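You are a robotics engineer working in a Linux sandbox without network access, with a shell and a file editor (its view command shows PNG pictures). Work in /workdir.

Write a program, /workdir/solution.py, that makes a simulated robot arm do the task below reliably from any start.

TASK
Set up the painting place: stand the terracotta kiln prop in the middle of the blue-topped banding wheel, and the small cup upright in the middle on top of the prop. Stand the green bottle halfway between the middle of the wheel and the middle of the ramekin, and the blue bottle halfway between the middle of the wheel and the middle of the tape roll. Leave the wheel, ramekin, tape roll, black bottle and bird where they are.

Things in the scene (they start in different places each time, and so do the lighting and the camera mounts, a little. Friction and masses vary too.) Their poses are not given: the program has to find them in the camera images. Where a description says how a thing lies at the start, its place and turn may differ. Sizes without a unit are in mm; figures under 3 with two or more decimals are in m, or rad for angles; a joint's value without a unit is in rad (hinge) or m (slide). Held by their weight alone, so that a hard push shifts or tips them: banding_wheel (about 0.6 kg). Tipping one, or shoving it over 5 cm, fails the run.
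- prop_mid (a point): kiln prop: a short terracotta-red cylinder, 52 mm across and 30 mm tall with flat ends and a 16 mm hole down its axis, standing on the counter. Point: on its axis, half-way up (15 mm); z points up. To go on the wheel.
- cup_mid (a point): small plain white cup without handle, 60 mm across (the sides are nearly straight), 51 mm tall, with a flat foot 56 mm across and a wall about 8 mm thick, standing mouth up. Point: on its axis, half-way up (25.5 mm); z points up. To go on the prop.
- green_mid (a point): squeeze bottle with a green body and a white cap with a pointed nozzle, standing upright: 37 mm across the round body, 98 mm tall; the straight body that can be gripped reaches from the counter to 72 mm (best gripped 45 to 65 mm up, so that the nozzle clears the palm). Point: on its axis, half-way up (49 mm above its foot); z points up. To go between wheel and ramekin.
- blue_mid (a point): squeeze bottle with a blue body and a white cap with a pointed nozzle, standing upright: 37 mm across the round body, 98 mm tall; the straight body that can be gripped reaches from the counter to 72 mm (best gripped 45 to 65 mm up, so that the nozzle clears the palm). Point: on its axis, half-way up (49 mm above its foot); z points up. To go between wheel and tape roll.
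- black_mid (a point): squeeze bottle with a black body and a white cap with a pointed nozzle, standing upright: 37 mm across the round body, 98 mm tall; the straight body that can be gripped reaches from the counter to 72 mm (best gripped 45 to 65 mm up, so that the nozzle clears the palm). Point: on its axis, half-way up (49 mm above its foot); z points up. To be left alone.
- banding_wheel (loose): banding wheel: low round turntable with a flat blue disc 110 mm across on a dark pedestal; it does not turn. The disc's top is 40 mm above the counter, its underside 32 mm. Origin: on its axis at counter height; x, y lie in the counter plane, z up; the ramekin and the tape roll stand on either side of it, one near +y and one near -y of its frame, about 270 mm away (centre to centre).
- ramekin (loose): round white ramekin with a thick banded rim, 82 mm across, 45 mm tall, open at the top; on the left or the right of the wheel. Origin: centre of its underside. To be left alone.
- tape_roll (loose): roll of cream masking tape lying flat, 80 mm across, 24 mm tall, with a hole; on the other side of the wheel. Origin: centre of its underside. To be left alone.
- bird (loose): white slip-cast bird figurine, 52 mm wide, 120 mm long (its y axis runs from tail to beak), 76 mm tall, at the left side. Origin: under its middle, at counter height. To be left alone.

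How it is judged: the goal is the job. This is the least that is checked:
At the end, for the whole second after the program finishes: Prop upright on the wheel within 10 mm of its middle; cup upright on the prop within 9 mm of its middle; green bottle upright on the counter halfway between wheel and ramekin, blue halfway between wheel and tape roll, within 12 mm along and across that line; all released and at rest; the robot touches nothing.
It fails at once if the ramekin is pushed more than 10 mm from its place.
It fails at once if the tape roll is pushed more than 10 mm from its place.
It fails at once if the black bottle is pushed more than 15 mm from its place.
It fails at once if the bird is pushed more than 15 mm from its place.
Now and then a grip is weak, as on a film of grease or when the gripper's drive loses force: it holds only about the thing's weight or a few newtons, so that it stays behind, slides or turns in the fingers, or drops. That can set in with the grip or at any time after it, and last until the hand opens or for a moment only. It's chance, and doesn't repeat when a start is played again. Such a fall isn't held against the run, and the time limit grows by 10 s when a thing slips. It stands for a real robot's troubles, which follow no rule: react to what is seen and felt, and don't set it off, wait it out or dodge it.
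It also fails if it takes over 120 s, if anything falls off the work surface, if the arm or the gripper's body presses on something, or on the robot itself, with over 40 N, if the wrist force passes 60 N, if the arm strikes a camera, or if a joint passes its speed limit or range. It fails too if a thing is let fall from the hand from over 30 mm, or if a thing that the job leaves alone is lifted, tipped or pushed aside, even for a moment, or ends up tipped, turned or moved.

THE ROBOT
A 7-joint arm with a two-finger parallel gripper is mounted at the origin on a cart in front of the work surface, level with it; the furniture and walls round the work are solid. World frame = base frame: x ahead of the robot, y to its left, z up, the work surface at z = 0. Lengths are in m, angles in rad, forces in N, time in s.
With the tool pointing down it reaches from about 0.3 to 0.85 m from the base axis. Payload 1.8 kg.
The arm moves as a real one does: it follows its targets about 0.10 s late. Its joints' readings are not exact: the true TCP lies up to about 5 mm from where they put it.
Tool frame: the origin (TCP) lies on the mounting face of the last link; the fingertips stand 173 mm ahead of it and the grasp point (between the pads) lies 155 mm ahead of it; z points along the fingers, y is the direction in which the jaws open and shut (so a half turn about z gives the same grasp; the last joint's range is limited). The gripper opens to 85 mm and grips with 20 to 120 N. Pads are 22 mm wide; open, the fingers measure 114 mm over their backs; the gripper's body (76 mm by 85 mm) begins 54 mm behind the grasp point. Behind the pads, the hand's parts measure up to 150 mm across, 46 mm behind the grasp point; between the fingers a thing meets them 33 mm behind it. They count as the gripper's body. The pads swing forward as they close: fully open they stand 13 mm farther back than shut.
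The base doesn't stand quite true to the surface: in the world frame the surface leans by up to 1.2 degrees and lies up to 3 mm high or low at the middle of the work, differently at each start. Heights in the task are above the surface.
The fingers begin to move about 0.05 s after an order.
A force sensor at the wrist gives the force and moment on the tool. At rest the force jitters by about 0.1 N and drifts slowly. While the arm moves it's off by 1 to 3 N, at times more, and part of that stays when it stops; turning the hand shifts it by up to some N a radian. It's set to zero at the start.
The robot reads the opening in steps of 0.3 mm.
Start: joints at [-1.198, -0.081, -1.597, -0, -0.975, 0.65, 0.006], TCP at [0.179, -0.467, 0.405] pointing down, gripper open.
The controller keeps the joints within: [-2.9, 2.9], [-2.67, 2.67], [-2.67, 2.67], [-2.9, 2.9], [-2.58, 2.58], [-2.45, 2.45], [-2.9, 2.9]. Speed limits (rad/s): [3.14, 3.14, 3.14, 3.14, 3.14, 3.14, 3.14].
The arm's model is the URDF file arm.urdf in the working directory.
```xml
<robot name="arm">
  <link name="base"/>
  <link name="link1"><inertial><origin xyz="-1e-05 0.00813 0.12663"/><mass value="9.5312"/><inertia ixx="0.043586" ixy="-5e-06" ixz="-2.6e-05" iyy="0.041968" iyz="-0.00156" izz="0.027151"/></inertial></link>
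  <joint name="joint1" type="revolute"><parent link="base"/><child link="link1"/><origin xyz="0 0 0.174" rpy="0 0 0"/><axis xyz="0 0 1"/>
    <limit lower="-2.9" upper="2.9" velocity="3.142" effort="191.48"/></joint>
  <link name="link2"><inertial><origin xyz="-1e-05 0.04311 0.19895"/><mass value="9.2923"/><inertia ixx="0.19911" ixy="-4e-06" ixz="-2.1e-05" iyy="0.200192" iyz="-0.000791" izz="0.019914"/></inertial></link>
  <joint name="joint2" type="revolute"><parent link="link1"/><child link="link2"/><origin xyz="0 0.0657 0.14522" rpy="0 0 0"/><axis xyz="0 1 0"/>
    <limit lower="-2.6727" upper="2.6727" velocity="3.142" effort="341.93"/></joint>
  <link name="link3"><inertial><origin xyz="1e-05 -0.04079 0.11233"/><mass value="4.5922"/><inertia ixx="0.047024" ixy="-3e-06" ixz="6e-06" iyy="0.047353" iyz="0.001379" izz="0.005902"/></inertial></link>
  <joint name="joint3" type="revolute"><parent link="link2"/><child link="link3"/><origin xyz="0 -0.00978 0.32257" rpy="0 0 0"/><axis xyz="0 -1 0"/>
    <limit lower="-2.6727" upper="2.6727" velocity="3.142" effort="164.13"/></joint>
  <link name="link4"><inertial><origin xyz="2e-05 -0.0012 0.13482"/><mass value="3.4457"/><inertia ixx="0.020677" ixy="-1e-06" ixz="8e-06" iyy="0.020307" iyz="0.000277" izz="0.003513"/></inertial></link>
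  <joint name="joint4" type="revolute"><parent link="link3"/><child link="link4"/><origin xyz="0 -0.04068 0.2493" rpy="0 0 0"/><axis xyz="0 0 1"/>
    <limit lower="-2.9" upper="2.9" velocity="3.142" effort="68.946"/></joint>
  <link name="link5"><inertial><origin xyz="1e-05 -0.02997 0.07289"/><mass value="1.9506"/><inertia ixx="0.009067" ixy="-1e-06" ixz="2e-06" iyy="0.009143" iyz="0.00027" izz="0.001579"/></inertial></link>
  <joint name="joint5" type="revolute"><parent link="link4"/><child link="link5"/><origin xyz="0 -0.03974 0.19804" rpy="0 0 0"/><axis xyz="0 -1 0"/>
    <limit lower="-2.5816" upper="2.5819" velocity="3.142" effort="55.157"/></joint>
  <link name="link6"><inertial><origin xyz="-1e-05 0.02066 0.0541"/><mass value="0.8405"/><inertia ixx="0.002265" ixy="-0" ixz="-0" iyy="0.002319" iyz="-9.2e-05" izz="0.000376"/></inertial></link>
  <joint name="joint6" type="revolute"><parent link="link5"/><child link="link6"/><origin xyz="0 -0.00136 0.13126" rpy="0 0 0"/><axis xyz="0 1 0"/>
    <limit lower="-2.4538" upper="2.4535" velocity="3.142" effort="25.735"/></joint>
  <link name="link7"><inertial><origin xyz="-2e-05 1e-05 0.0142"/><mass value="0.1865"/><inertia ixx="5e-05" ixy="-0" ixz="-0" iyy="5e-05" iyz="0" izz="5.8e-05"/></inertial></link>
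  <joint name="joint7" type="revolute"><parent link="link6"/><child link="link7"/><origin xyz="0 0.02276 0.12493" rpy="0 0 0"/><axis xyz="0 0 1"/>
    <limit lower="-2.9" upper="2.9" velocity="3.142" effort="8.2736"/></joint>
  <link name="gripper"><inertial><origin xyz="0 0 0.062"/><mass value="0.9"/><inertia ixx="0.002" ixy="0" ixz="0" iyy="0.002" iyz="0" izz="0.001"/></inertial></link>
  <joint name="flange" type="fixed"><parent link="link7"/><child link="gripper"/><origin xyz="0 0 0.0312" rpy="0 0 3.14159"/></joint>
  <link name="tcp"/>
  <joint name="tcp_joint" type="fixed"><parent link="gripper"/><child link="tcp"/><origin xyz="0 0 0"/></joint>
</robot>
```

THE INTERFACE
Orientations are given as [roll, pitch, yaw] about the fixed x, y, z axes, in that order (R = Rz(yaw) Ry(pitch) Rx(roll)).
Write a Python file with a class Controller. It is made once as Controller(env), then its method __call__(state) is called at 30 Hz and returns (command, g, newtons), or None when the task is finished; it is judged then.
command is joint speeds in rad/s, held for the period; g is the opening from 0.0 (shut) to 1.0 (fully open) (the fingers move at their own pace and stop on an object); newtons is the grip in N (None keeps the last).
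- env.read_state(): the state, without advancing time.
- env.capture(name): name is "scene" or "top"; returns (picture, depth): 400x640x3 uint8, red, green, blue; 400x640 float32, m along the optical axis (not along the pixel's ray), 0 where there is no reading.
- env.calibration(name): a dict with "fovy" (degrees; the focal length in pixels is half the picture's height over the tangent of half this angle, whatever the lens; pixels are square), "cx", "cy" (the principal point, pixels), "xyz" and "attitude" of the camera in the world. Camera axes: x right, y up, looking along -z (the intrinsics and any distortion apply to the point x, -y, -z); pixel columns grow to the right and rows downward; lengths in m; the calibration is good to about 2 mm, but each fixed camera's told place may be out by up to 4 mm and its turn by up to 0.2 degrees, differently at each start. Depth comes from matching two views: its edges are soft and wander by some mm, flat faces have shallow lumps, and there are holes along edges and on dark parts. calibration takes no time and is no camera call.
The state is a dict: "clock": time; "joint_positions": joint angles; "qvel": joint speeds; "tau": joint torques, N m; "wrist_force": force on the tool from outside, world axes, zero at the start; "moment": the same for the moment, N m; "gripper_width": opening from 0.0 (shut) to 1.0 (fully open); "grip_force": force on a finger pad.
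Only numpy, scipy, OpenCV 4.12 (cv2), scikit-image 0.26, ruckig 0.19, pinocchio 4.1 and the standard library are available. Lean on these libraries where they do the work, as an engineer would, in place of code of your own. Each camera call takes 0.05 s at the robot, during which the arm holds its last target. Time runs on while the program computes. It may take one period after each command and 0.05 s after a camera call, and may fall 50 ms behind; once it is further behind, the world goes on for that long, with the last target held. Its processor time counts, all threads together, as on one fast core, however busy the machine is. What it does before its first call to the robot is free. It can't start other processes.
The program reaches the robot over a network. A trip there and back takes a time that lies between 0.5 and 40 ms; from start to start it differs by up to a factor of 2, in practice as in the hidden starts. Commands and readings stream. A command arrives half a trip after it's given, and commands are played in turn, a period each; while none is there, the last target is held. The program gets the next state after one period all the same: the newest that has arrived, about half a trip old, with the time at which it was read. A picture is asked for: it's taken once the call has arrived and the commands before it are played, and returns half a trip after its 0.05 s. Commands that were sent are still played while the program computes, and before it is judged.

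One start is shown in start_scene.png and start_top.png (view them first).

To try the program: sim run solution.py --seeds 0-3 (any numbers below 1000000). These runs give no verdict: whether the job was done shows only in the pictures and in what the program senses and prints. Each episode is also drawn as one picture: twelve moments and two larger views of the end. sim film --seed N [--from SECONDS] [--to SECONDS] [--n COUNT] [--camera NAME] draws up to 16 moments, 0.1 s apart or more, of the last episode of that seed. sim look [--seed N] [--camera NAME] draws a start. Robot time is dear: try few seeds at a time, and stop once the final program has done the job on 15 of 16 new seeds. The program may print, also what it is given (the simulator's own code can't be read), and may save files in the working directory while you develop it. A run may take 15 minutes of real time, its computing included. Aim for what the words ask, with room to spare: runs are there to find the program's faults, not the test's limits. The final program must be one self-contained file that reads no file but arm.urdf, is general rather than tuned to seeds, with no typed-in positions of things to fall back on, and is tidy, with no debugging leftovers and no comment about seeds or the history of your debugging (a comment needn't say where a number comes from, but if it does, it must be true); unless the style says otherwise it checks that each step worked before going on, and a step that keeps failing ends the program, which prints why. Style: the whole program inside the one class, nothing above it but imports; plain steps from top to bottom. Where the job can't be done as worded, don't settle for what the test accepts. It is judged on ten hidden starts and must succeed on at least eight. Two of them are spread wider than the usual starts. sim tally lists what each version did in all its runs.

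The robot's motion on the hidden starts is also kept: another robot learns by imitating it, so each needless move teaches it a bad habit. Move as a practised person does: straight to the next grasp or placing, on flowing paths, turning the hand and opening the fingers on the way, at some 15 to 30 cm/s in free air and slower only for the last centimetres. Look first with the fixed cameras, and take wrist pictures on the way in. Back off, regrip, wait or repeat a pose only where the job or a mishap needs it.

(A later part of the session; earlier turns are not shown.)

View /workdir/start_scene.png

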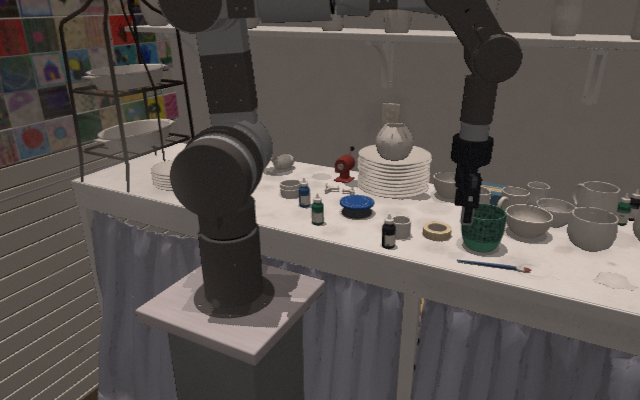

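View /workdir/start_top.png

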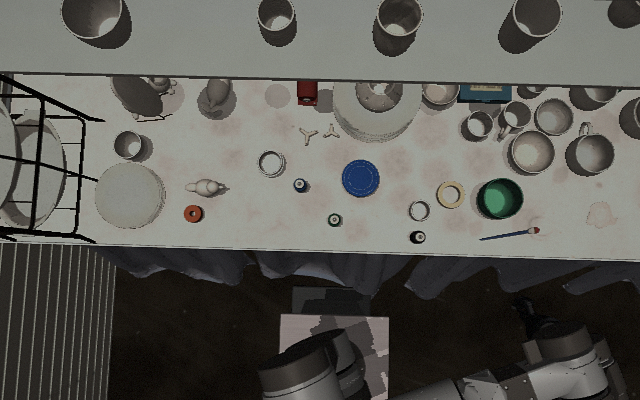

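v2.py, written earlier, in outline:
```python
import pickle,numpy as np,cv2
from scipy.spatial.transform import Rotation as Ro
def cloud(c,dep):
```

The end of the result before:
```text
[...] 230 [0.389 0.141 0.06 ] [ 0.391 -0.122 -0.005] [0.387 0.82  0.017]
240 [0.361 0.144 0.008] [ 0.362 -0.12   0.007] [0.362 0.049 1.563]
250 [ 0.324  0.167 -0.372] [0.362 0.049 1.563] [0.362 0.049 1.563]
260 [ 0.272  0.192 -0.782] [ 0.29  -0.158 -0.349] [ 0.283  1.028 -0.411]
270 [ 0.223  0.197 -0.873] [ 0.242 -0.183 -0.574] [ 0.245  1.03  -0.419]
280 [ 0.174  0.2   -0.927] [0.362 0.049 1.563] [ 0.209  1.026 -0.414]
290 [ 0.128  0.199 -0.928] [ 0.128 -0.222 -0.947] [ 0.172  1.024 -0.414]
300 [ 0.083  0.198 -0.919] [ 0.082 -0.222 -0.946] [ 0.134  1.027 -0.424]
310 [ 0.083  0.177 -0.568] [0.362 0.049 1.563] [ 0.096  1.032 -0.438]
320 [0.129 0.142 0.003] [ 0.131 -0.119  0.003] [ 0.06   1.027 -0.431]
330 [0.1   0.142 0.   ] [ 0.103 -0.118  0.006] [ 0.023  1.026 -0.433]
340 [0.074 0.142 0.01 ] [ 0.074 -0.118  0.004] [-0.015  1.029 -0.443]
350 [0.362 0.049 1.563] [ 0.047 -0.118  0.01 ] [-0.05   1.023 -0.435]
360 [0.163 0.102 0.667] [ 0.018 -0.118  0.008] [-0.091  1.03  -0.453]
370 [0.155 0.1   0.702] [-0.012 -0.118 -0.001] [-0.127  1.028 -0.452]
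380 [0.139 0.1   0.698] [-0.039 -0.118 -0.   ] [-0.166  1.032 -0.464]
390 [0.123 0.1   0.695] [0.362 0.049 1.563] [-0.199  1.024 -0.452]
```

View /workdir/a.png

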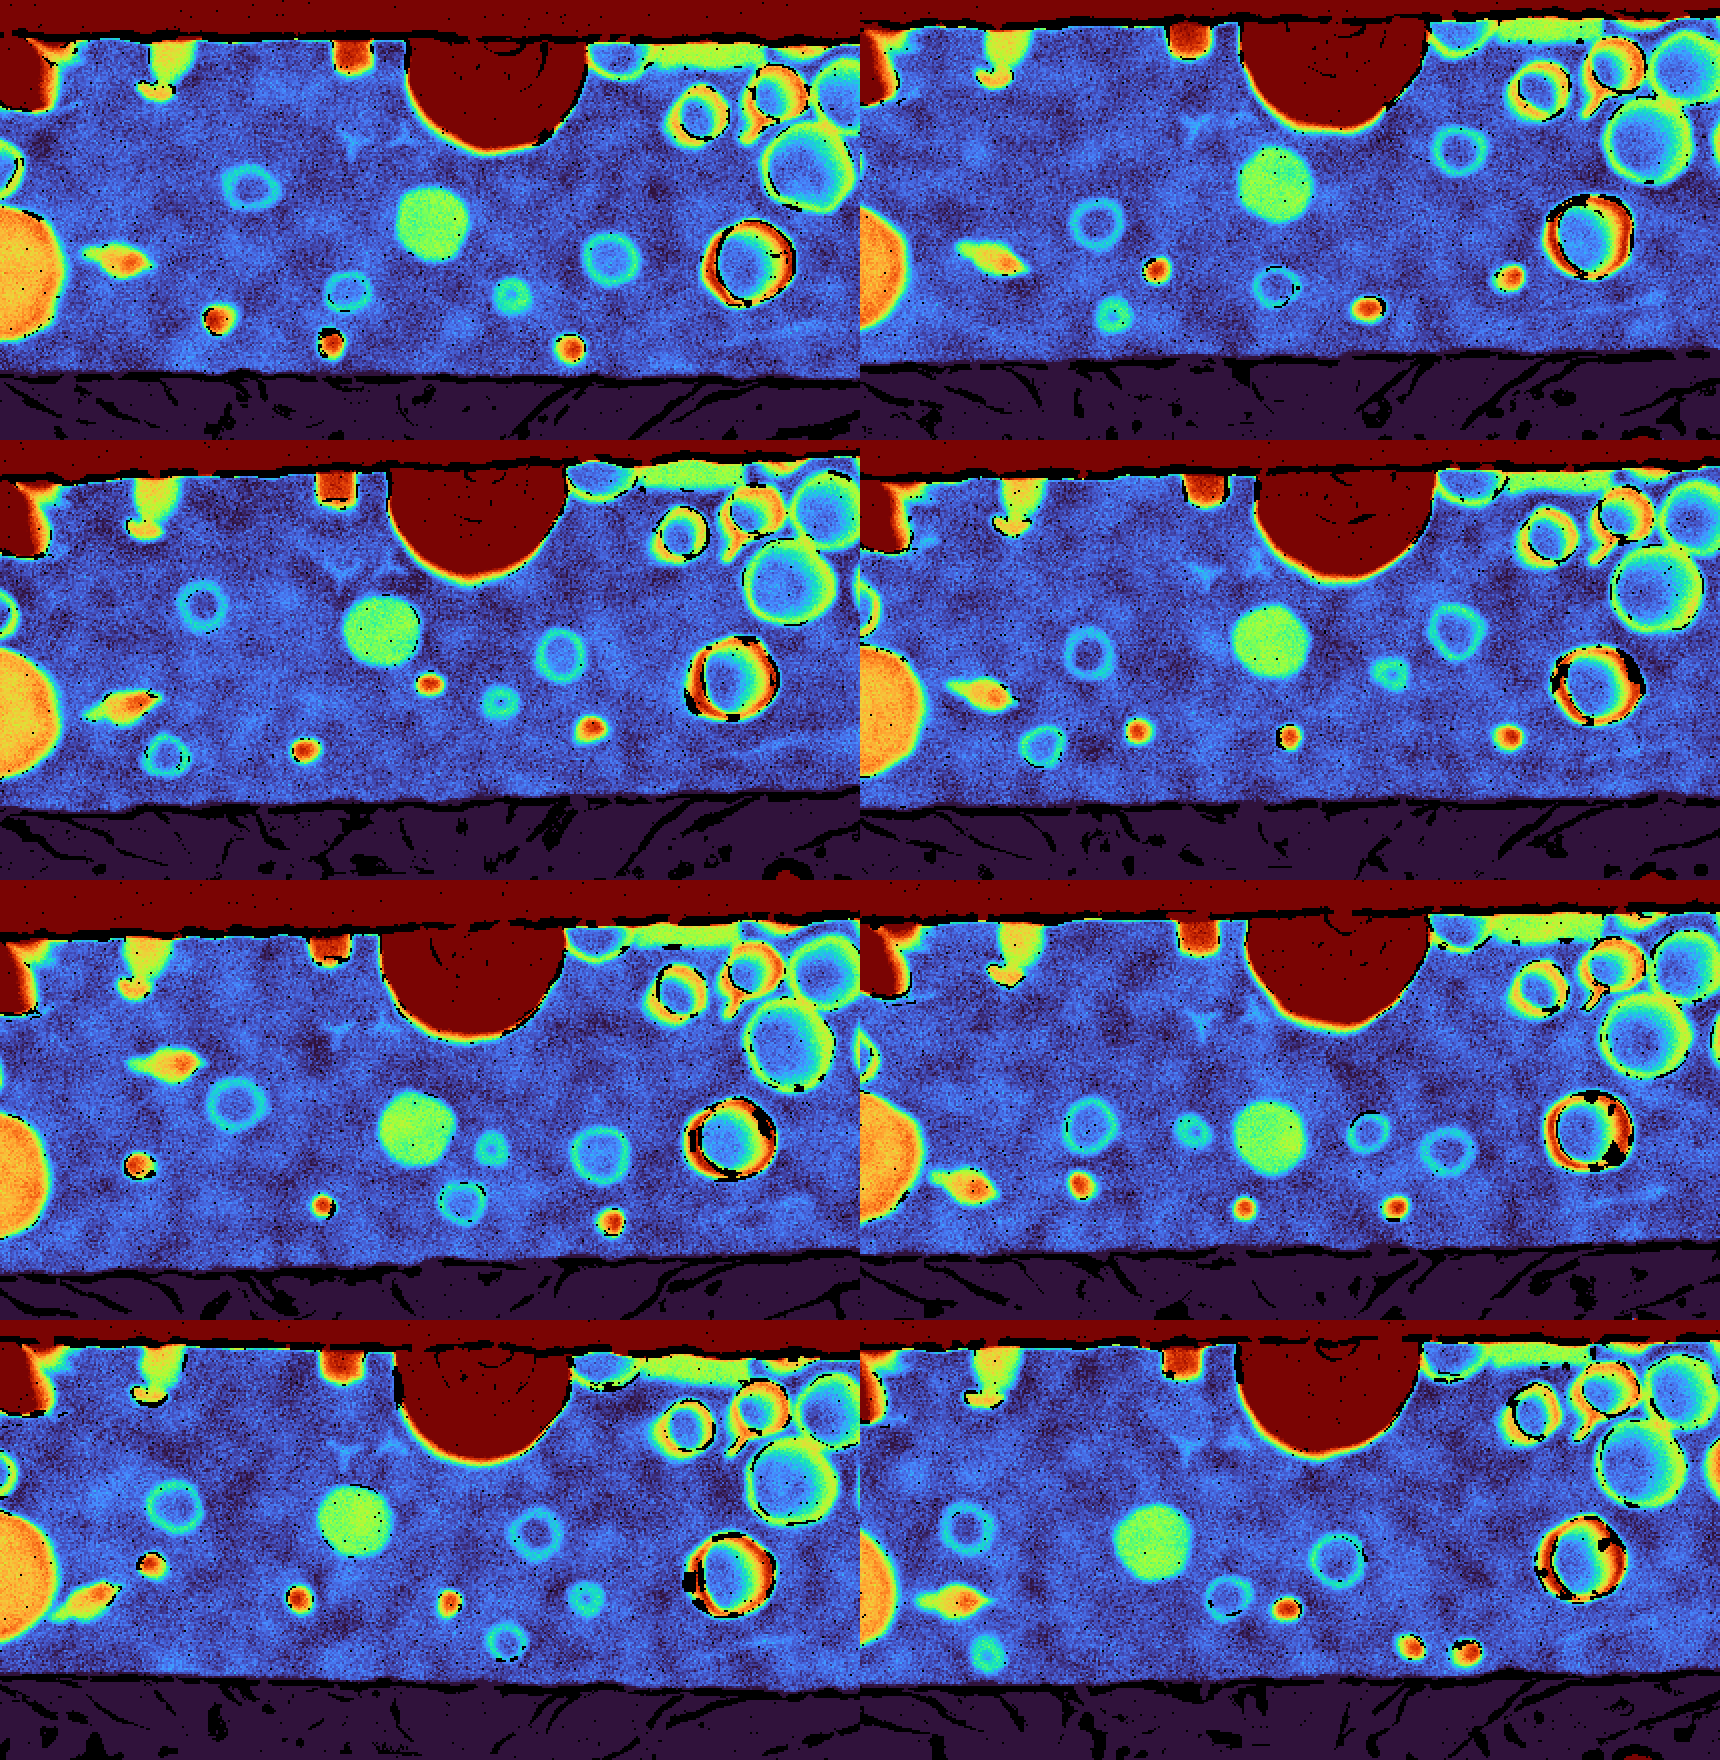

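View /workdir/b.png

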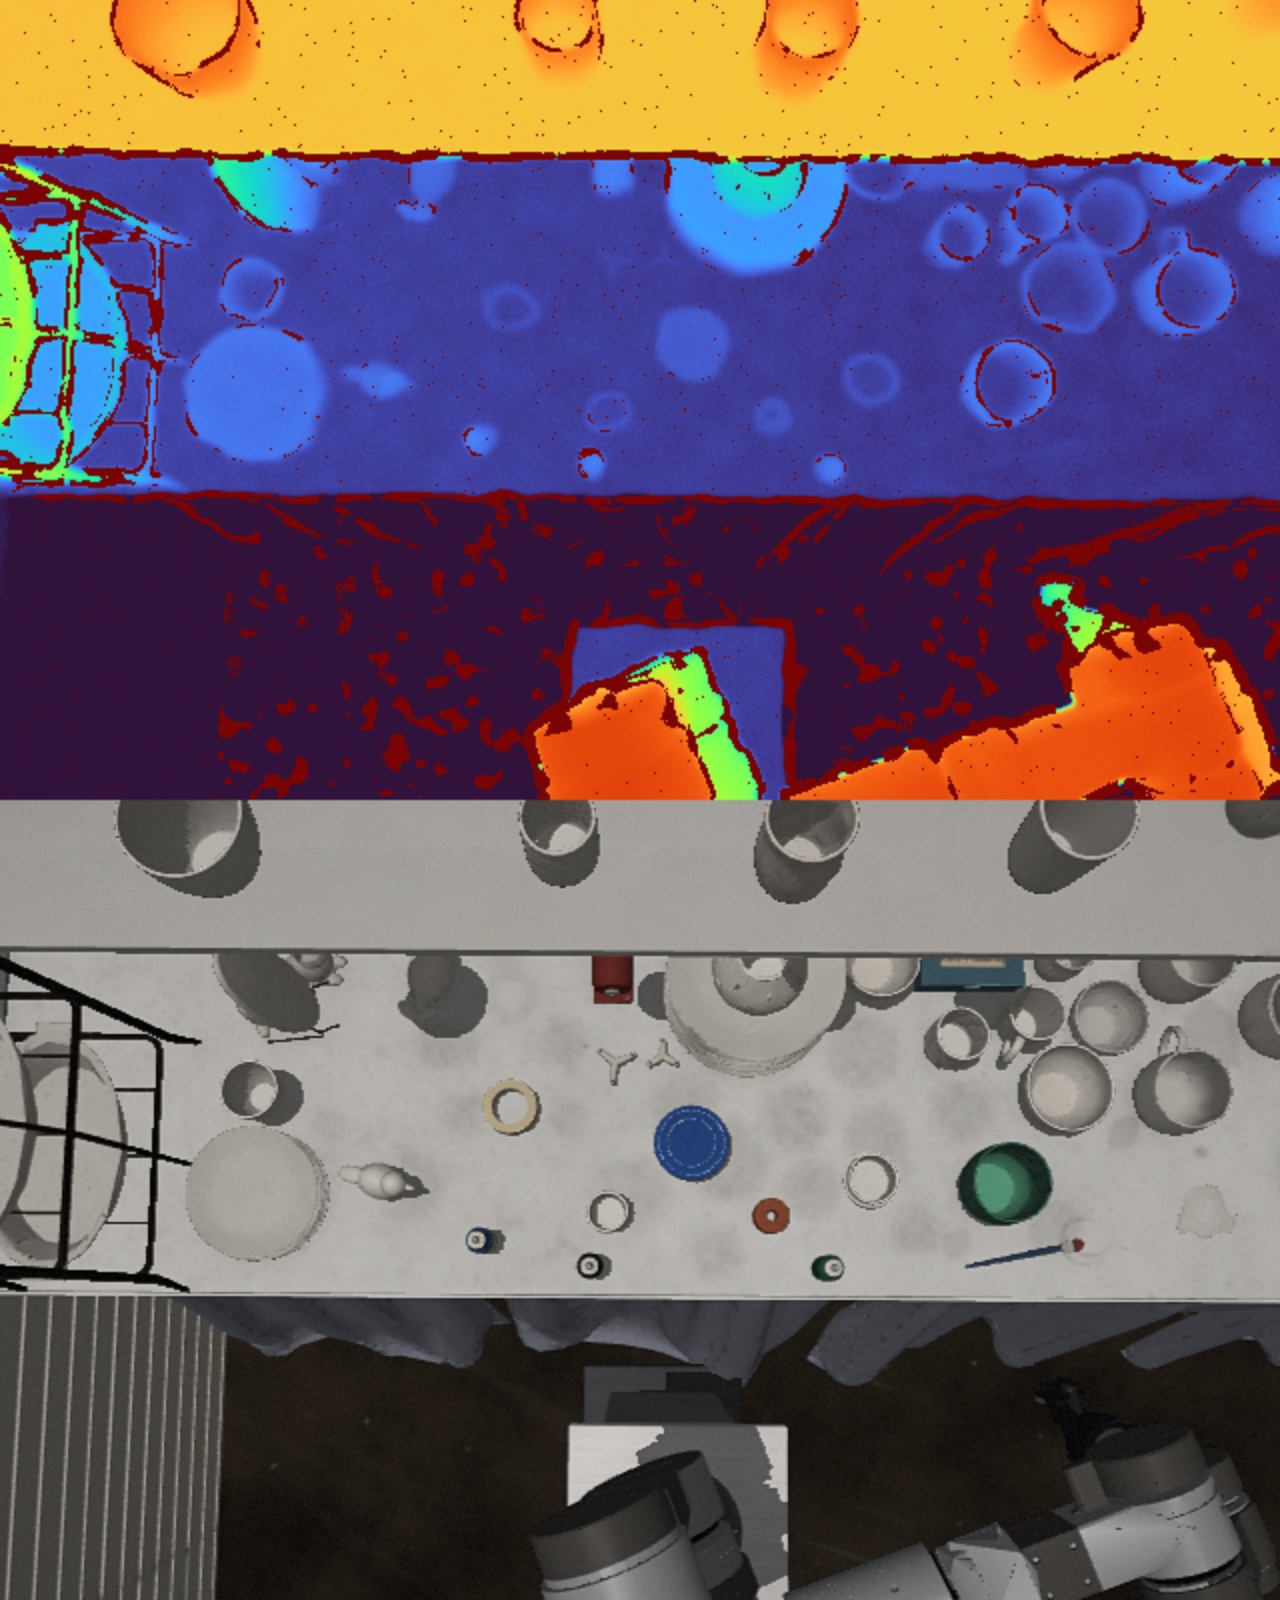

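```bash
cd /workdir; cat > v3.py <<'E'
from v2 import *
from scipy import ndimage as ni
rows=[]
for d in D:
    print(d['state2']['joint_positions'].round(4), d['state2']['tau'].round(1))
    dep=np.stack([x[1] for x in d['top']]); ok=(dep>0).sum(0); dep=dep.sum(0)/np.maximum(ok,1)
    im=d['top'][0][0]
    P=cloud(d['top_cal'],dep);k,s=plane(P,dep>0);h=P[...,2]-P[...,:2]@k[:2]-k[2];h[dep==0]=0
    L,n=ni.label(ni.binary_opening(ni.binary_fill_holes(cv2.GaussianBlur(h,(0,0),1)>.009),iterations=2));t=[]
    for i in range(1,n+1):
        m=L==i;c=np.median(P[m],0)
        if .33<c[0]<.66 and -.4<c[1]<.52 and 60<m.sum()<1500:
            v,u=np.round(ni.center_of_mass(m)).astype(int)
            print('  ',c.round(3),m.sum(),np.percentile(h[m],90).round(3))
            t.append((m.sum(),cv2.resize(im[v-21:v+21,u-21:u+21],None,fx=5,fy=5,interpolation=cv2.INTER_NEAREST)))
    t=[x[1] for x in sorted(t,key=lambda x:x[0])]
    t=(t+[np.zeros_like(t[0])]*9)[:9];rows.append(np.hstack(t))
cv2.imwrite('a.png',np.vstack(rows)[...,::-1])
E
python v3.py
```

View /workdir/a.png

```text
[-1.1977e+00 -7.5800e-02 -1.6091e+00  1.3000e-03 -9.7730e-01  6.5040e-01
  6.2000e-03] [ -0.2 -33.2  37.   -1.8   2.2  -0.    0. ]
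   [0.619 0.252 0.019] 577 0.022
   [ 0.561 -0.019  0.041] 1259 0.042
   [ 0.512 -0.285  0.015] 702 0.028
   [0.505 0.433 0.053] 588 0.069
   [0.461 0.104 0.018] 446 0.024
   [ 0.455 -0.136  0.026] 329 0.031
   [0.419 0.286 0.05 ] 308 0.084
   [0.383 0.128 0.049] 241 0.079
   [ 0.379 -0.211  0.047] 275 0.079
[-1.198e+00 -7.580e-02 -1.609e+00  1.300e-03 -9.772e-01  6.504e-01
  6.200e-03] [  0.5 -33.5  37.   -1.6   2.2   0.1  -0. ]
   [ 0.636 -0.289  0.013] 695 0.028
   [ 0.585 -0.016  0.037] 1276 0.043
   [0.535 0.247 0.013] 616 0.021
   [0.486 0.396 0.044] 550 0.066
   [0.46  0.157 0.048] 218 0.081
   [ 0.442 -0.344  0.047] 253 0.077
   [ 0.437 -0.015  0.015] 444 0.023
   [ 0.402 -0.144  0.047] 244 0.079
   [0.4   0.223 0.027] 333 0.031
[-1.1977e+00 -7.5800e-02 -1.6091e+00  1.4000e-03 -9.7730e-01  6.5040e-01
  6.2000e-03] [ -0.4 -33.2  37.   -1.8   2.2   0.    0. ]
   [0.643 0.308 0.023] 575 0.021
   [0.592 0.039 0.041] 1220 0.041
   [ 0.55  -0.229  0.015] 651 0.027
   [ 0.508 -0.029  0.046] 205 0.079
   [ 0.482 -0.133  0.023] 302 0.029
   [0.489 0.419 0.053] 579 0.067
   [ 0.437 -0.259  0.041] 266 0.079
   [0.417 0.366 0.025] 448 0.029
   [0.417 0.153 0.05 ] 241 0.08
[-1.1976e+00 -7.5800e-02 -1.6089e+00  1.4000e-03 -9.7720e-01  6.5030e-01
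  6.2000e-03] [ -0.6 -33.9  36.9  -1.8   2.1   0.   -0. ]
   [ 0.573 -0.001  0.04 ] 1260 0.044
   [ 0.589 -0.278  0.015] 682 0.028
   [0.562 0.27  0.013] 579 0.021
   [ 0.523 -0.179  0.022] 297 0.03
   [0.501 0.418 0.046] 533 0.068
   [0.441 0.192 0.04 ] 227 0.08
   [ 0.425 -0.341  0.04 ] 256 0.08
   [ 0.429 -0.026  0.047] 178 0.078
   [0.424 0.339 0.015] 472 0.029
[-1.1979e+00 -7.5600e-02 -1.5971e+00  1.3000e-03 -9.7750e-01  6.5050e-01
  6.2000e-03] [  0.4 -34.   47.   -1.7   2.2   0.    0. ]
   [0.63  0.337 0.04 ] 563 0.066
   [0.575 0.249 0.011] 683 0.022
   [ 0.527 -0.018  0.038] 1249 0.044
   [ 0.483 -0.289  0.016] 759 0.028
   [ 0.496 -0.13   0.023] 282 0.029
   [0.484 0.377 0.045] 273 0.078
   [ 0.421 -0.084  0.017] 477 0.026
   [0.421 0.118 0.044] 184 0.08
   [ 0.384 -0.288  0.049] 247 0.083
[-1.1977e+00 -7.5800e-02 -1.6091e+00  1.3000e-03 -9.7740e-01  6.5050e-01
  6.2000e-03] [ -0.3 -33.   37.   -1.7   2.2   0.    0. ]
   [0.525 0.269 0.011] 678 0.026
   [ 0.502 -0.003  0.031] 1229 0.042
   [ 0.507 -0.152  0.005] 371 0.027
   [0.513 0.113 0.016] 251 0.028
   [ 0.477 -0.268  0.   ] 578 0.021
   [0.432 0.273 0.042] 235 0.079
   [ 0.393 -0.18   0.034] 215 0.081
   [0.394 0.036 0.038] 184 0.078
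[-1.1979e+00 -7.5800e-02 -1.6091e+00  1.3000e-03 -9.7730e-01  6.5040e-01
  6.2000e-03] [  0.3 -33.3  37.   -1.6   2.2   0.    0. ]
   [0.592 0.347 0.014] 681 0.03
   [0.574 0.075 0.037] 1209 0.043
   [ 0.564 -0.199  0.012] 600 0.022
   [0.498 0.366 0.044] 250 0.079
   [ 0.467 -0.272  0.02 ] 298 0.029
   [0.456 0.152 0.041] 222 0.081
   [ 0.454 -0.066  0.041] 231 0.078
   [ 0.403 -0.154  0.014] 351 0.026
[-1.1976e+00 -7.5800e-02 -1.6091e+00  1.4000e-03 -9.7730e-01  6.5040e-01
  6.2000e-03] [ -0.6 -33.2  37.   -1.8   2.2   0.    0. ]
   [0.569 0.419 0.022] 644 0.022
   [0.541 0.147 0.041] 1310 0.043
   [ 0.514 -0.123  0.01 ] 703 0.027
   [0.462 0.039 0.012] 421 0.022
   [0.458 0.43  0.05 ] 573 0.067
   [ 0.438 -0.043  0.043] 249 0.083
   [0.383 0.388 0.028] 310 0.03
   [ 0.383 -0.22   0.036] 221 0.078
   [ 0.373 -0.297  0.035] 277 0.08
```

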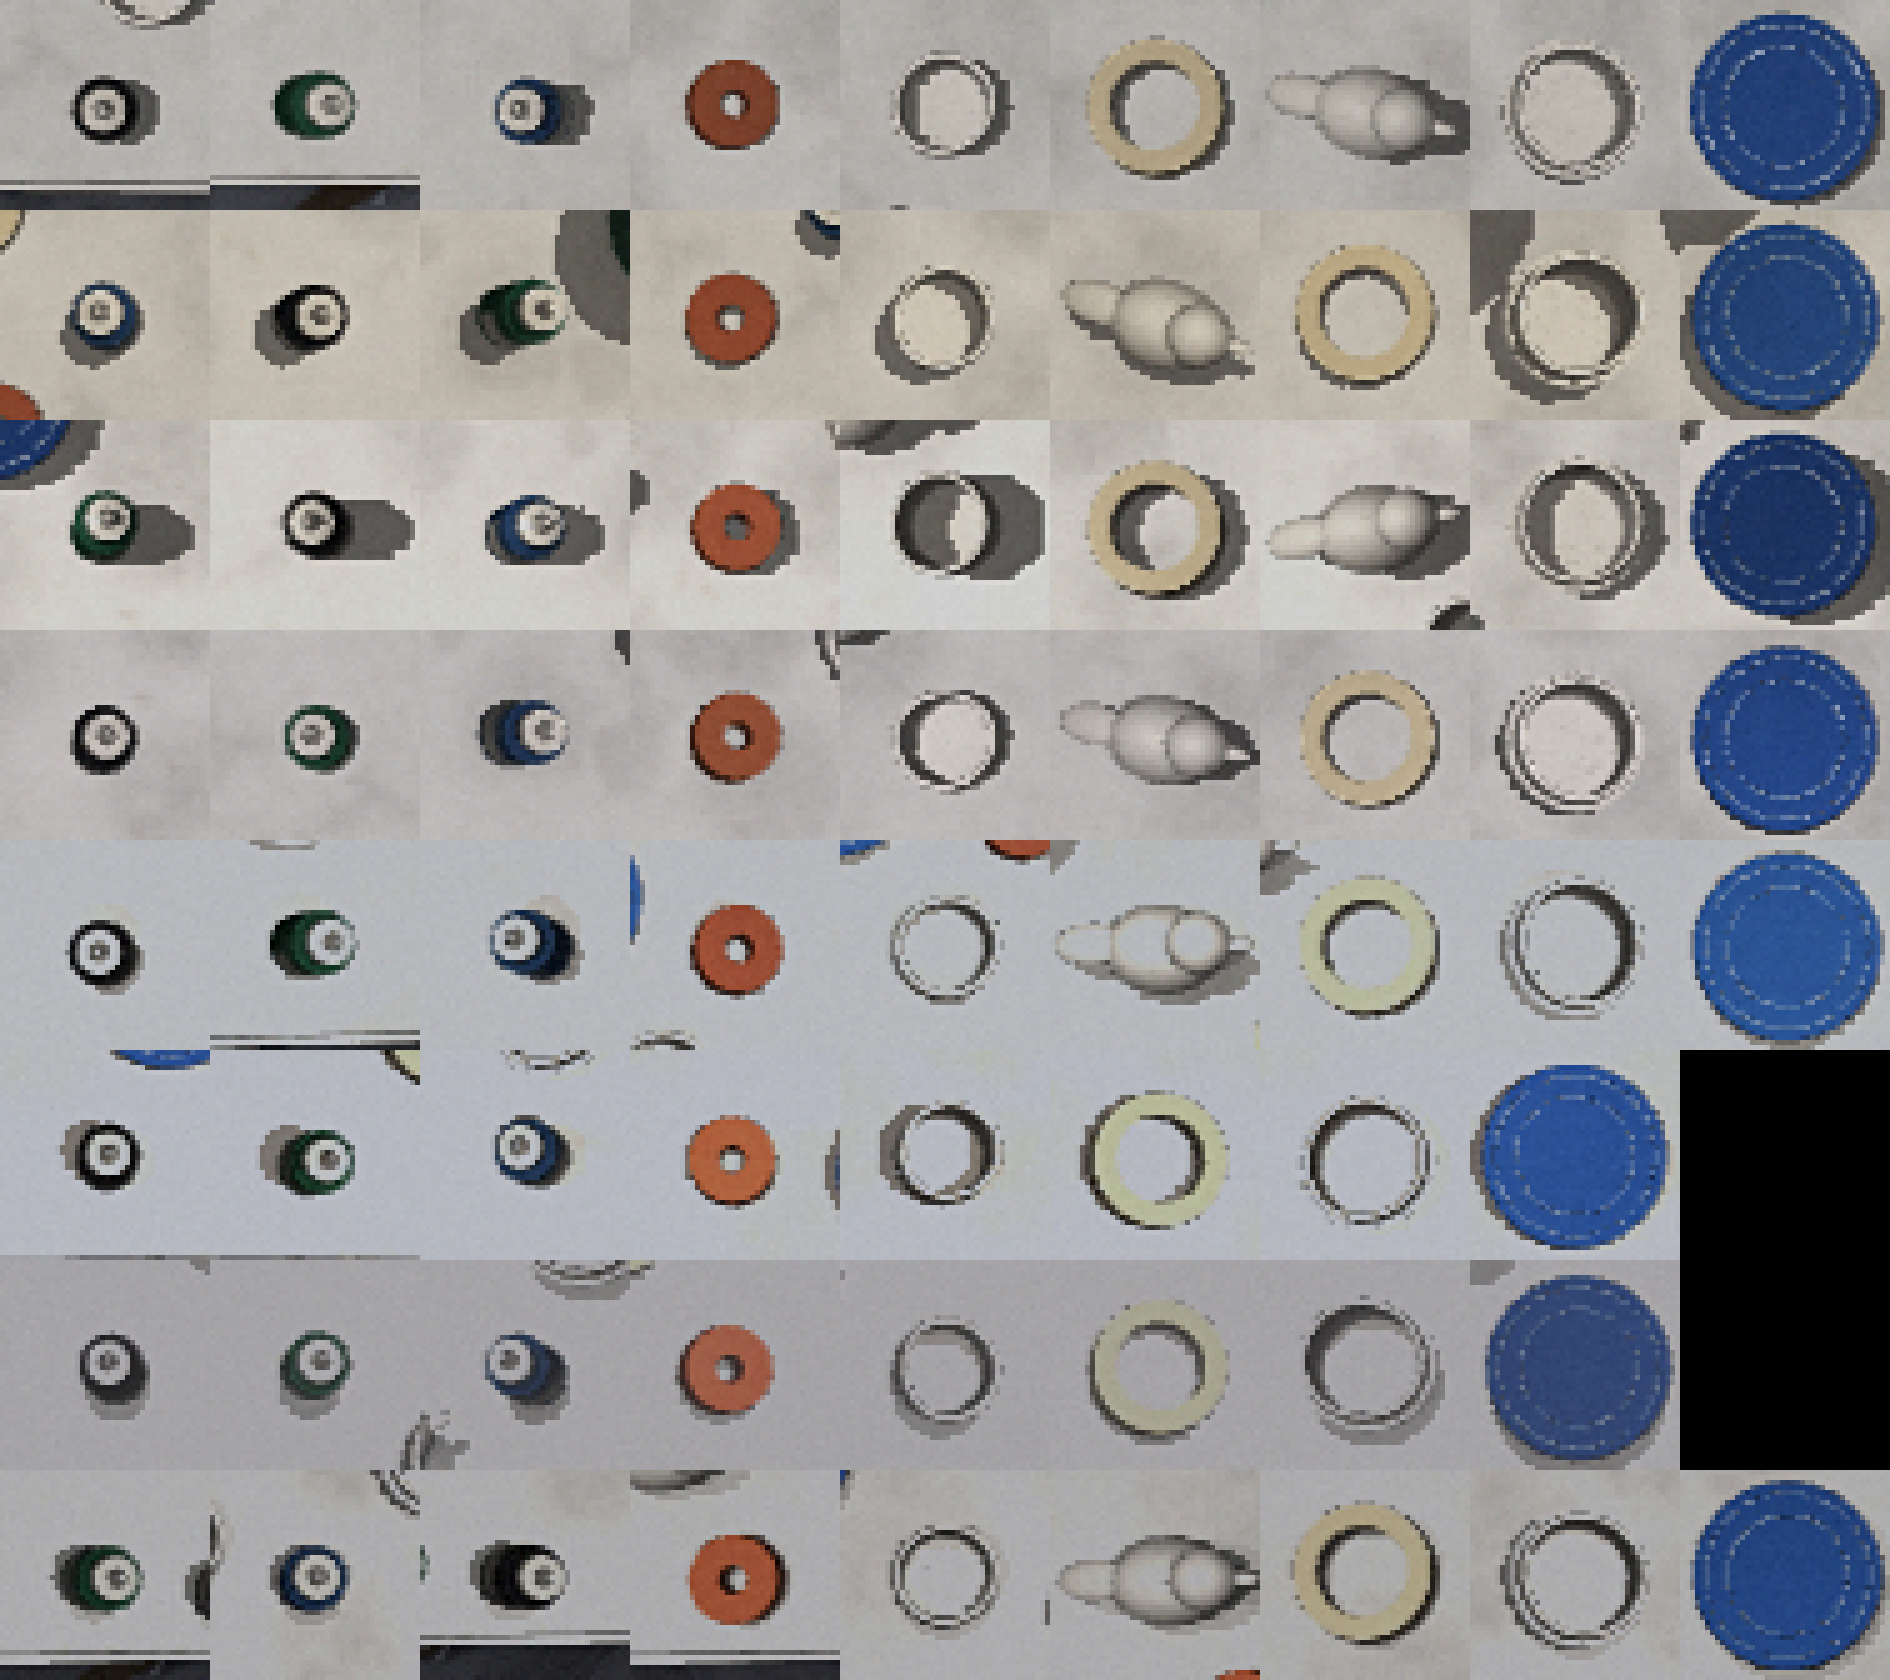

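```bash
cd /workdir; cat > v4.py <<'E'
from v2 import *
np.set_printoptions(linewidth=200,suppress=True)
G={0:dict(tape=(.619,.252),wheel=(.561,-.019),ram=(.512,-.285),cup=(.461,.104),prop=(.455,-.136),blue=(.419,.286),black=(.383,.128),green=(.379,-.211)),
5:dict(ram=(.525,.269),wheel=(.502,-.003),cup=(.507,-.152),prop=(.513,.113),tape=(.477,-.268),blue=(.432,.273),green=(.393,-.18),black=(.394,.036)),
6:dict(ram=(.592,.347),wheel=(.574,.075),tape=(.564,-.199),blue=(.498,.366),prop=(.467,-.272),black=(.456,.152),green=(.454,-.066),cup=(.403,-.154))}
H=dict(tape=.024,wheel=.04,ram=.045,cup=.051,prop=.03,blue=.08,black=.08,green=.08)
for n in H:
  for s in G:
    d=D[s];im,dep=d['top'][0];c=d['top_cal'];P=cloud(c,dep);k,_=plane(P,dep>0);h=P[...,2]-P[...,:2]@k[:2]-k[2]
    white=np.median(im[(abs(h)<.005)&(P[...,0]>.35)],0)
    ray=cloud(c,np.ones_like(dep))-c['xyz'];t=(H[n]+k@[*G[s][n],1]-c['xyz'][2])/ray[...,2];Q=c['xyz']+ray*t[...,None]
    r=np.linalg.norm(Q[...,:2]-G[s][n],axis=-1)*1000
    pr=[np.mean(h[(r>=a)&(r<a+4)&(dep>0)])*1000 for a in range(0,68,4)]
    a,b=dict(tape=(28,37),wheel=(0,50),ram=(34,40),cup=(25,29),prop=(12,22)).get(n,(13,18))
    print(n,s,np.round(pr),white,(np.median(im[(r>a)&(r<b)],0)/white).round(2))
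E
python v4.py
```

```text
tape 0 [ 1.  1.  2.  4.  7. 13. 14. 17. 15. 12.  6.  3.  1. -0. -2.  0. -1.] [175. 172. 168.] [0.99 0.92 0.77]
tape 5 [ 0.  1. -1.  1.  2.  7. 14. 20. 18. 12.  5.  1. -0. -1. -1. -1. -1.] [180. 183. 190.] [1.01 1.01 0.81]
tape 6 [-2. -2. -1. -1.  2.  7. 16. 19. 18. 14.  7.  3.  1. -0. -0. -1. -1.] [163. 162. 165.] [1.01 1.01 0.87]
wheel 0 [39. 39. 39. 40. 39. 40. 38. 40. 40. 40. 40. 39. 32. 20.  8.  2.  0.] [175. 172. 168.] [0.19 0.37 0.7 ]
wheel 5 [40. 39. 39. 39. 40. 40. 41. 40. 40. 40. 40. 39. 32. 21. 10.  4.  1.] [180. 183. 190.] [0.24 0.44 0.78]
wheel 6 [45. 45. 44. 44. 43. 43. 42. 41. 41. 41. 40. 38. 31. 22.  9.  2.  1.] [163. 162. 165.] [0.31 0.43 0.7 ]
ram 0 [10.  8.  8.  9. 14. 16. 20. 20. 18. 14. 11.  8.  2. -0. -2. -2. -3.] [175. 172. 168.] [0.98 0.98 0.98]
ram 5 [ 4.  5.  5.  7.  7. 10. 14. 17. 20. 19. 14.  8.  2.  1. -1. -1. -1.] [180. 183. 190.] [0.98 0.98 0.97]
ram 6 [ 4.  5.  4.  6.  7. 10. 17. 21. 22. 19. 13.  7.  3.  1. -1. -1. -0.] [163. 162. 165.] [0.99 0.98 0.98]
cup 0 [ 5.  8.  6.  7. 11. 19. 22. 19. 10.  4.  2.  1.  2.  2.  1.  2.  2.] [175. 172. 168.] [0.99 0.97 0.95]
cup 5 [ 5.  3.  4.  7. 13. 18. 18. 11.  6.  2. -1. -1. -1. -1. -1. -0.  0.] [180. 183. 190.] [1.01 0.99 0.93]
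cup 6 [ 3.  4.  4. 10. 15. 19. 18. 10.  4. -0. -0. -0.  0.  0.  0. -0. -1.] [163. 162. 165.] [1.01 1.01 1.01]
prop 0 [17. 21. 27. 30. 31. 28. 20.  9.  3.  1.  0.  1.  0.  0. -0.  0. -0.] [175. 172. 168.] [0.7  0.37 0.26]
prop 5 [14. 15. 21. 25. 26. 21. 13.  5.  1. -1. -1. -1. -1. -1. -1. -0.  2.] [180. 183. 190.] [0.97 0.52 0.32]
prop 6 [ 7. 15. 22. 25. 25. 21. 13.  5.  1.  0. -0. -0. -1.  0. -0. -1. -0.] [163. 162. 165.] [0.98 0.57 0.43]
blue 0 [89. 85. 81. 74. 54. 32. 16.  7.  3.  1.  1.  1.  0.  1.  0.  1.  1.] [175. 172. 168.] [0.19 0.28 0.44]
blue 5 [84. 82. 73. 59. 40. 19.  7.  2. -1. -1. -0.  1.  1.  4.  3.  2.  2.] [180. 183. 190.] [0.22 0.32 0.44]
blue 6 [84. 81. 73. 59. 39. 17.  7.  2.  1.  1.  1.  2.  2.  2.  4.  6.  7.] [163. 162. 165.] [0.27 0.35 0.48]
black 0 [  85.   81.   76.   66.   45.   17.    7.    1.   -0.   -1.   -2.   -5.  -13.  -34.  -67. -105. -135.] [175. 172. 168.] [0.08 0.09 0.09]
black 5 [ 81.  78.  68.  48.  22.   5.  -2.  -2.  -2.  -2.  -2.  -1.  -1.  -2.  -8. -19. -32.] [180. 183. 190.] [0.11 0.11 0.11]
black 6 [90. 85. 79. 64. 41. 19.  7.  2.  0.  0.  0. -1. -0.  0. -0. -1. -1.] [163. 162. 165.] [0.25 0.25 0.26]
green 0 [  84.   81.   78.   66.   49.   24.    9.    2.   -0.   -1.   -1.   -1.   -1.  -35.  -65.  -92. -108.] [175. 172. 168.] [0.17 0.35 0.26]
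green 5 [87. 84. 72. 53. 30. 11.  3. -0.  0. -1. -0. -1. -1. -1. -3. -4. -8.] [180. 183. 190.] [0.17 0.32 0.22]
green 6 [78. 79. 72. 57. 32. 12.  3.  1.  1.  2.  1.  1.  1.  1.  0.  0.  1.] [163. 162. 165.] [0.3  0.41 0.36]
```

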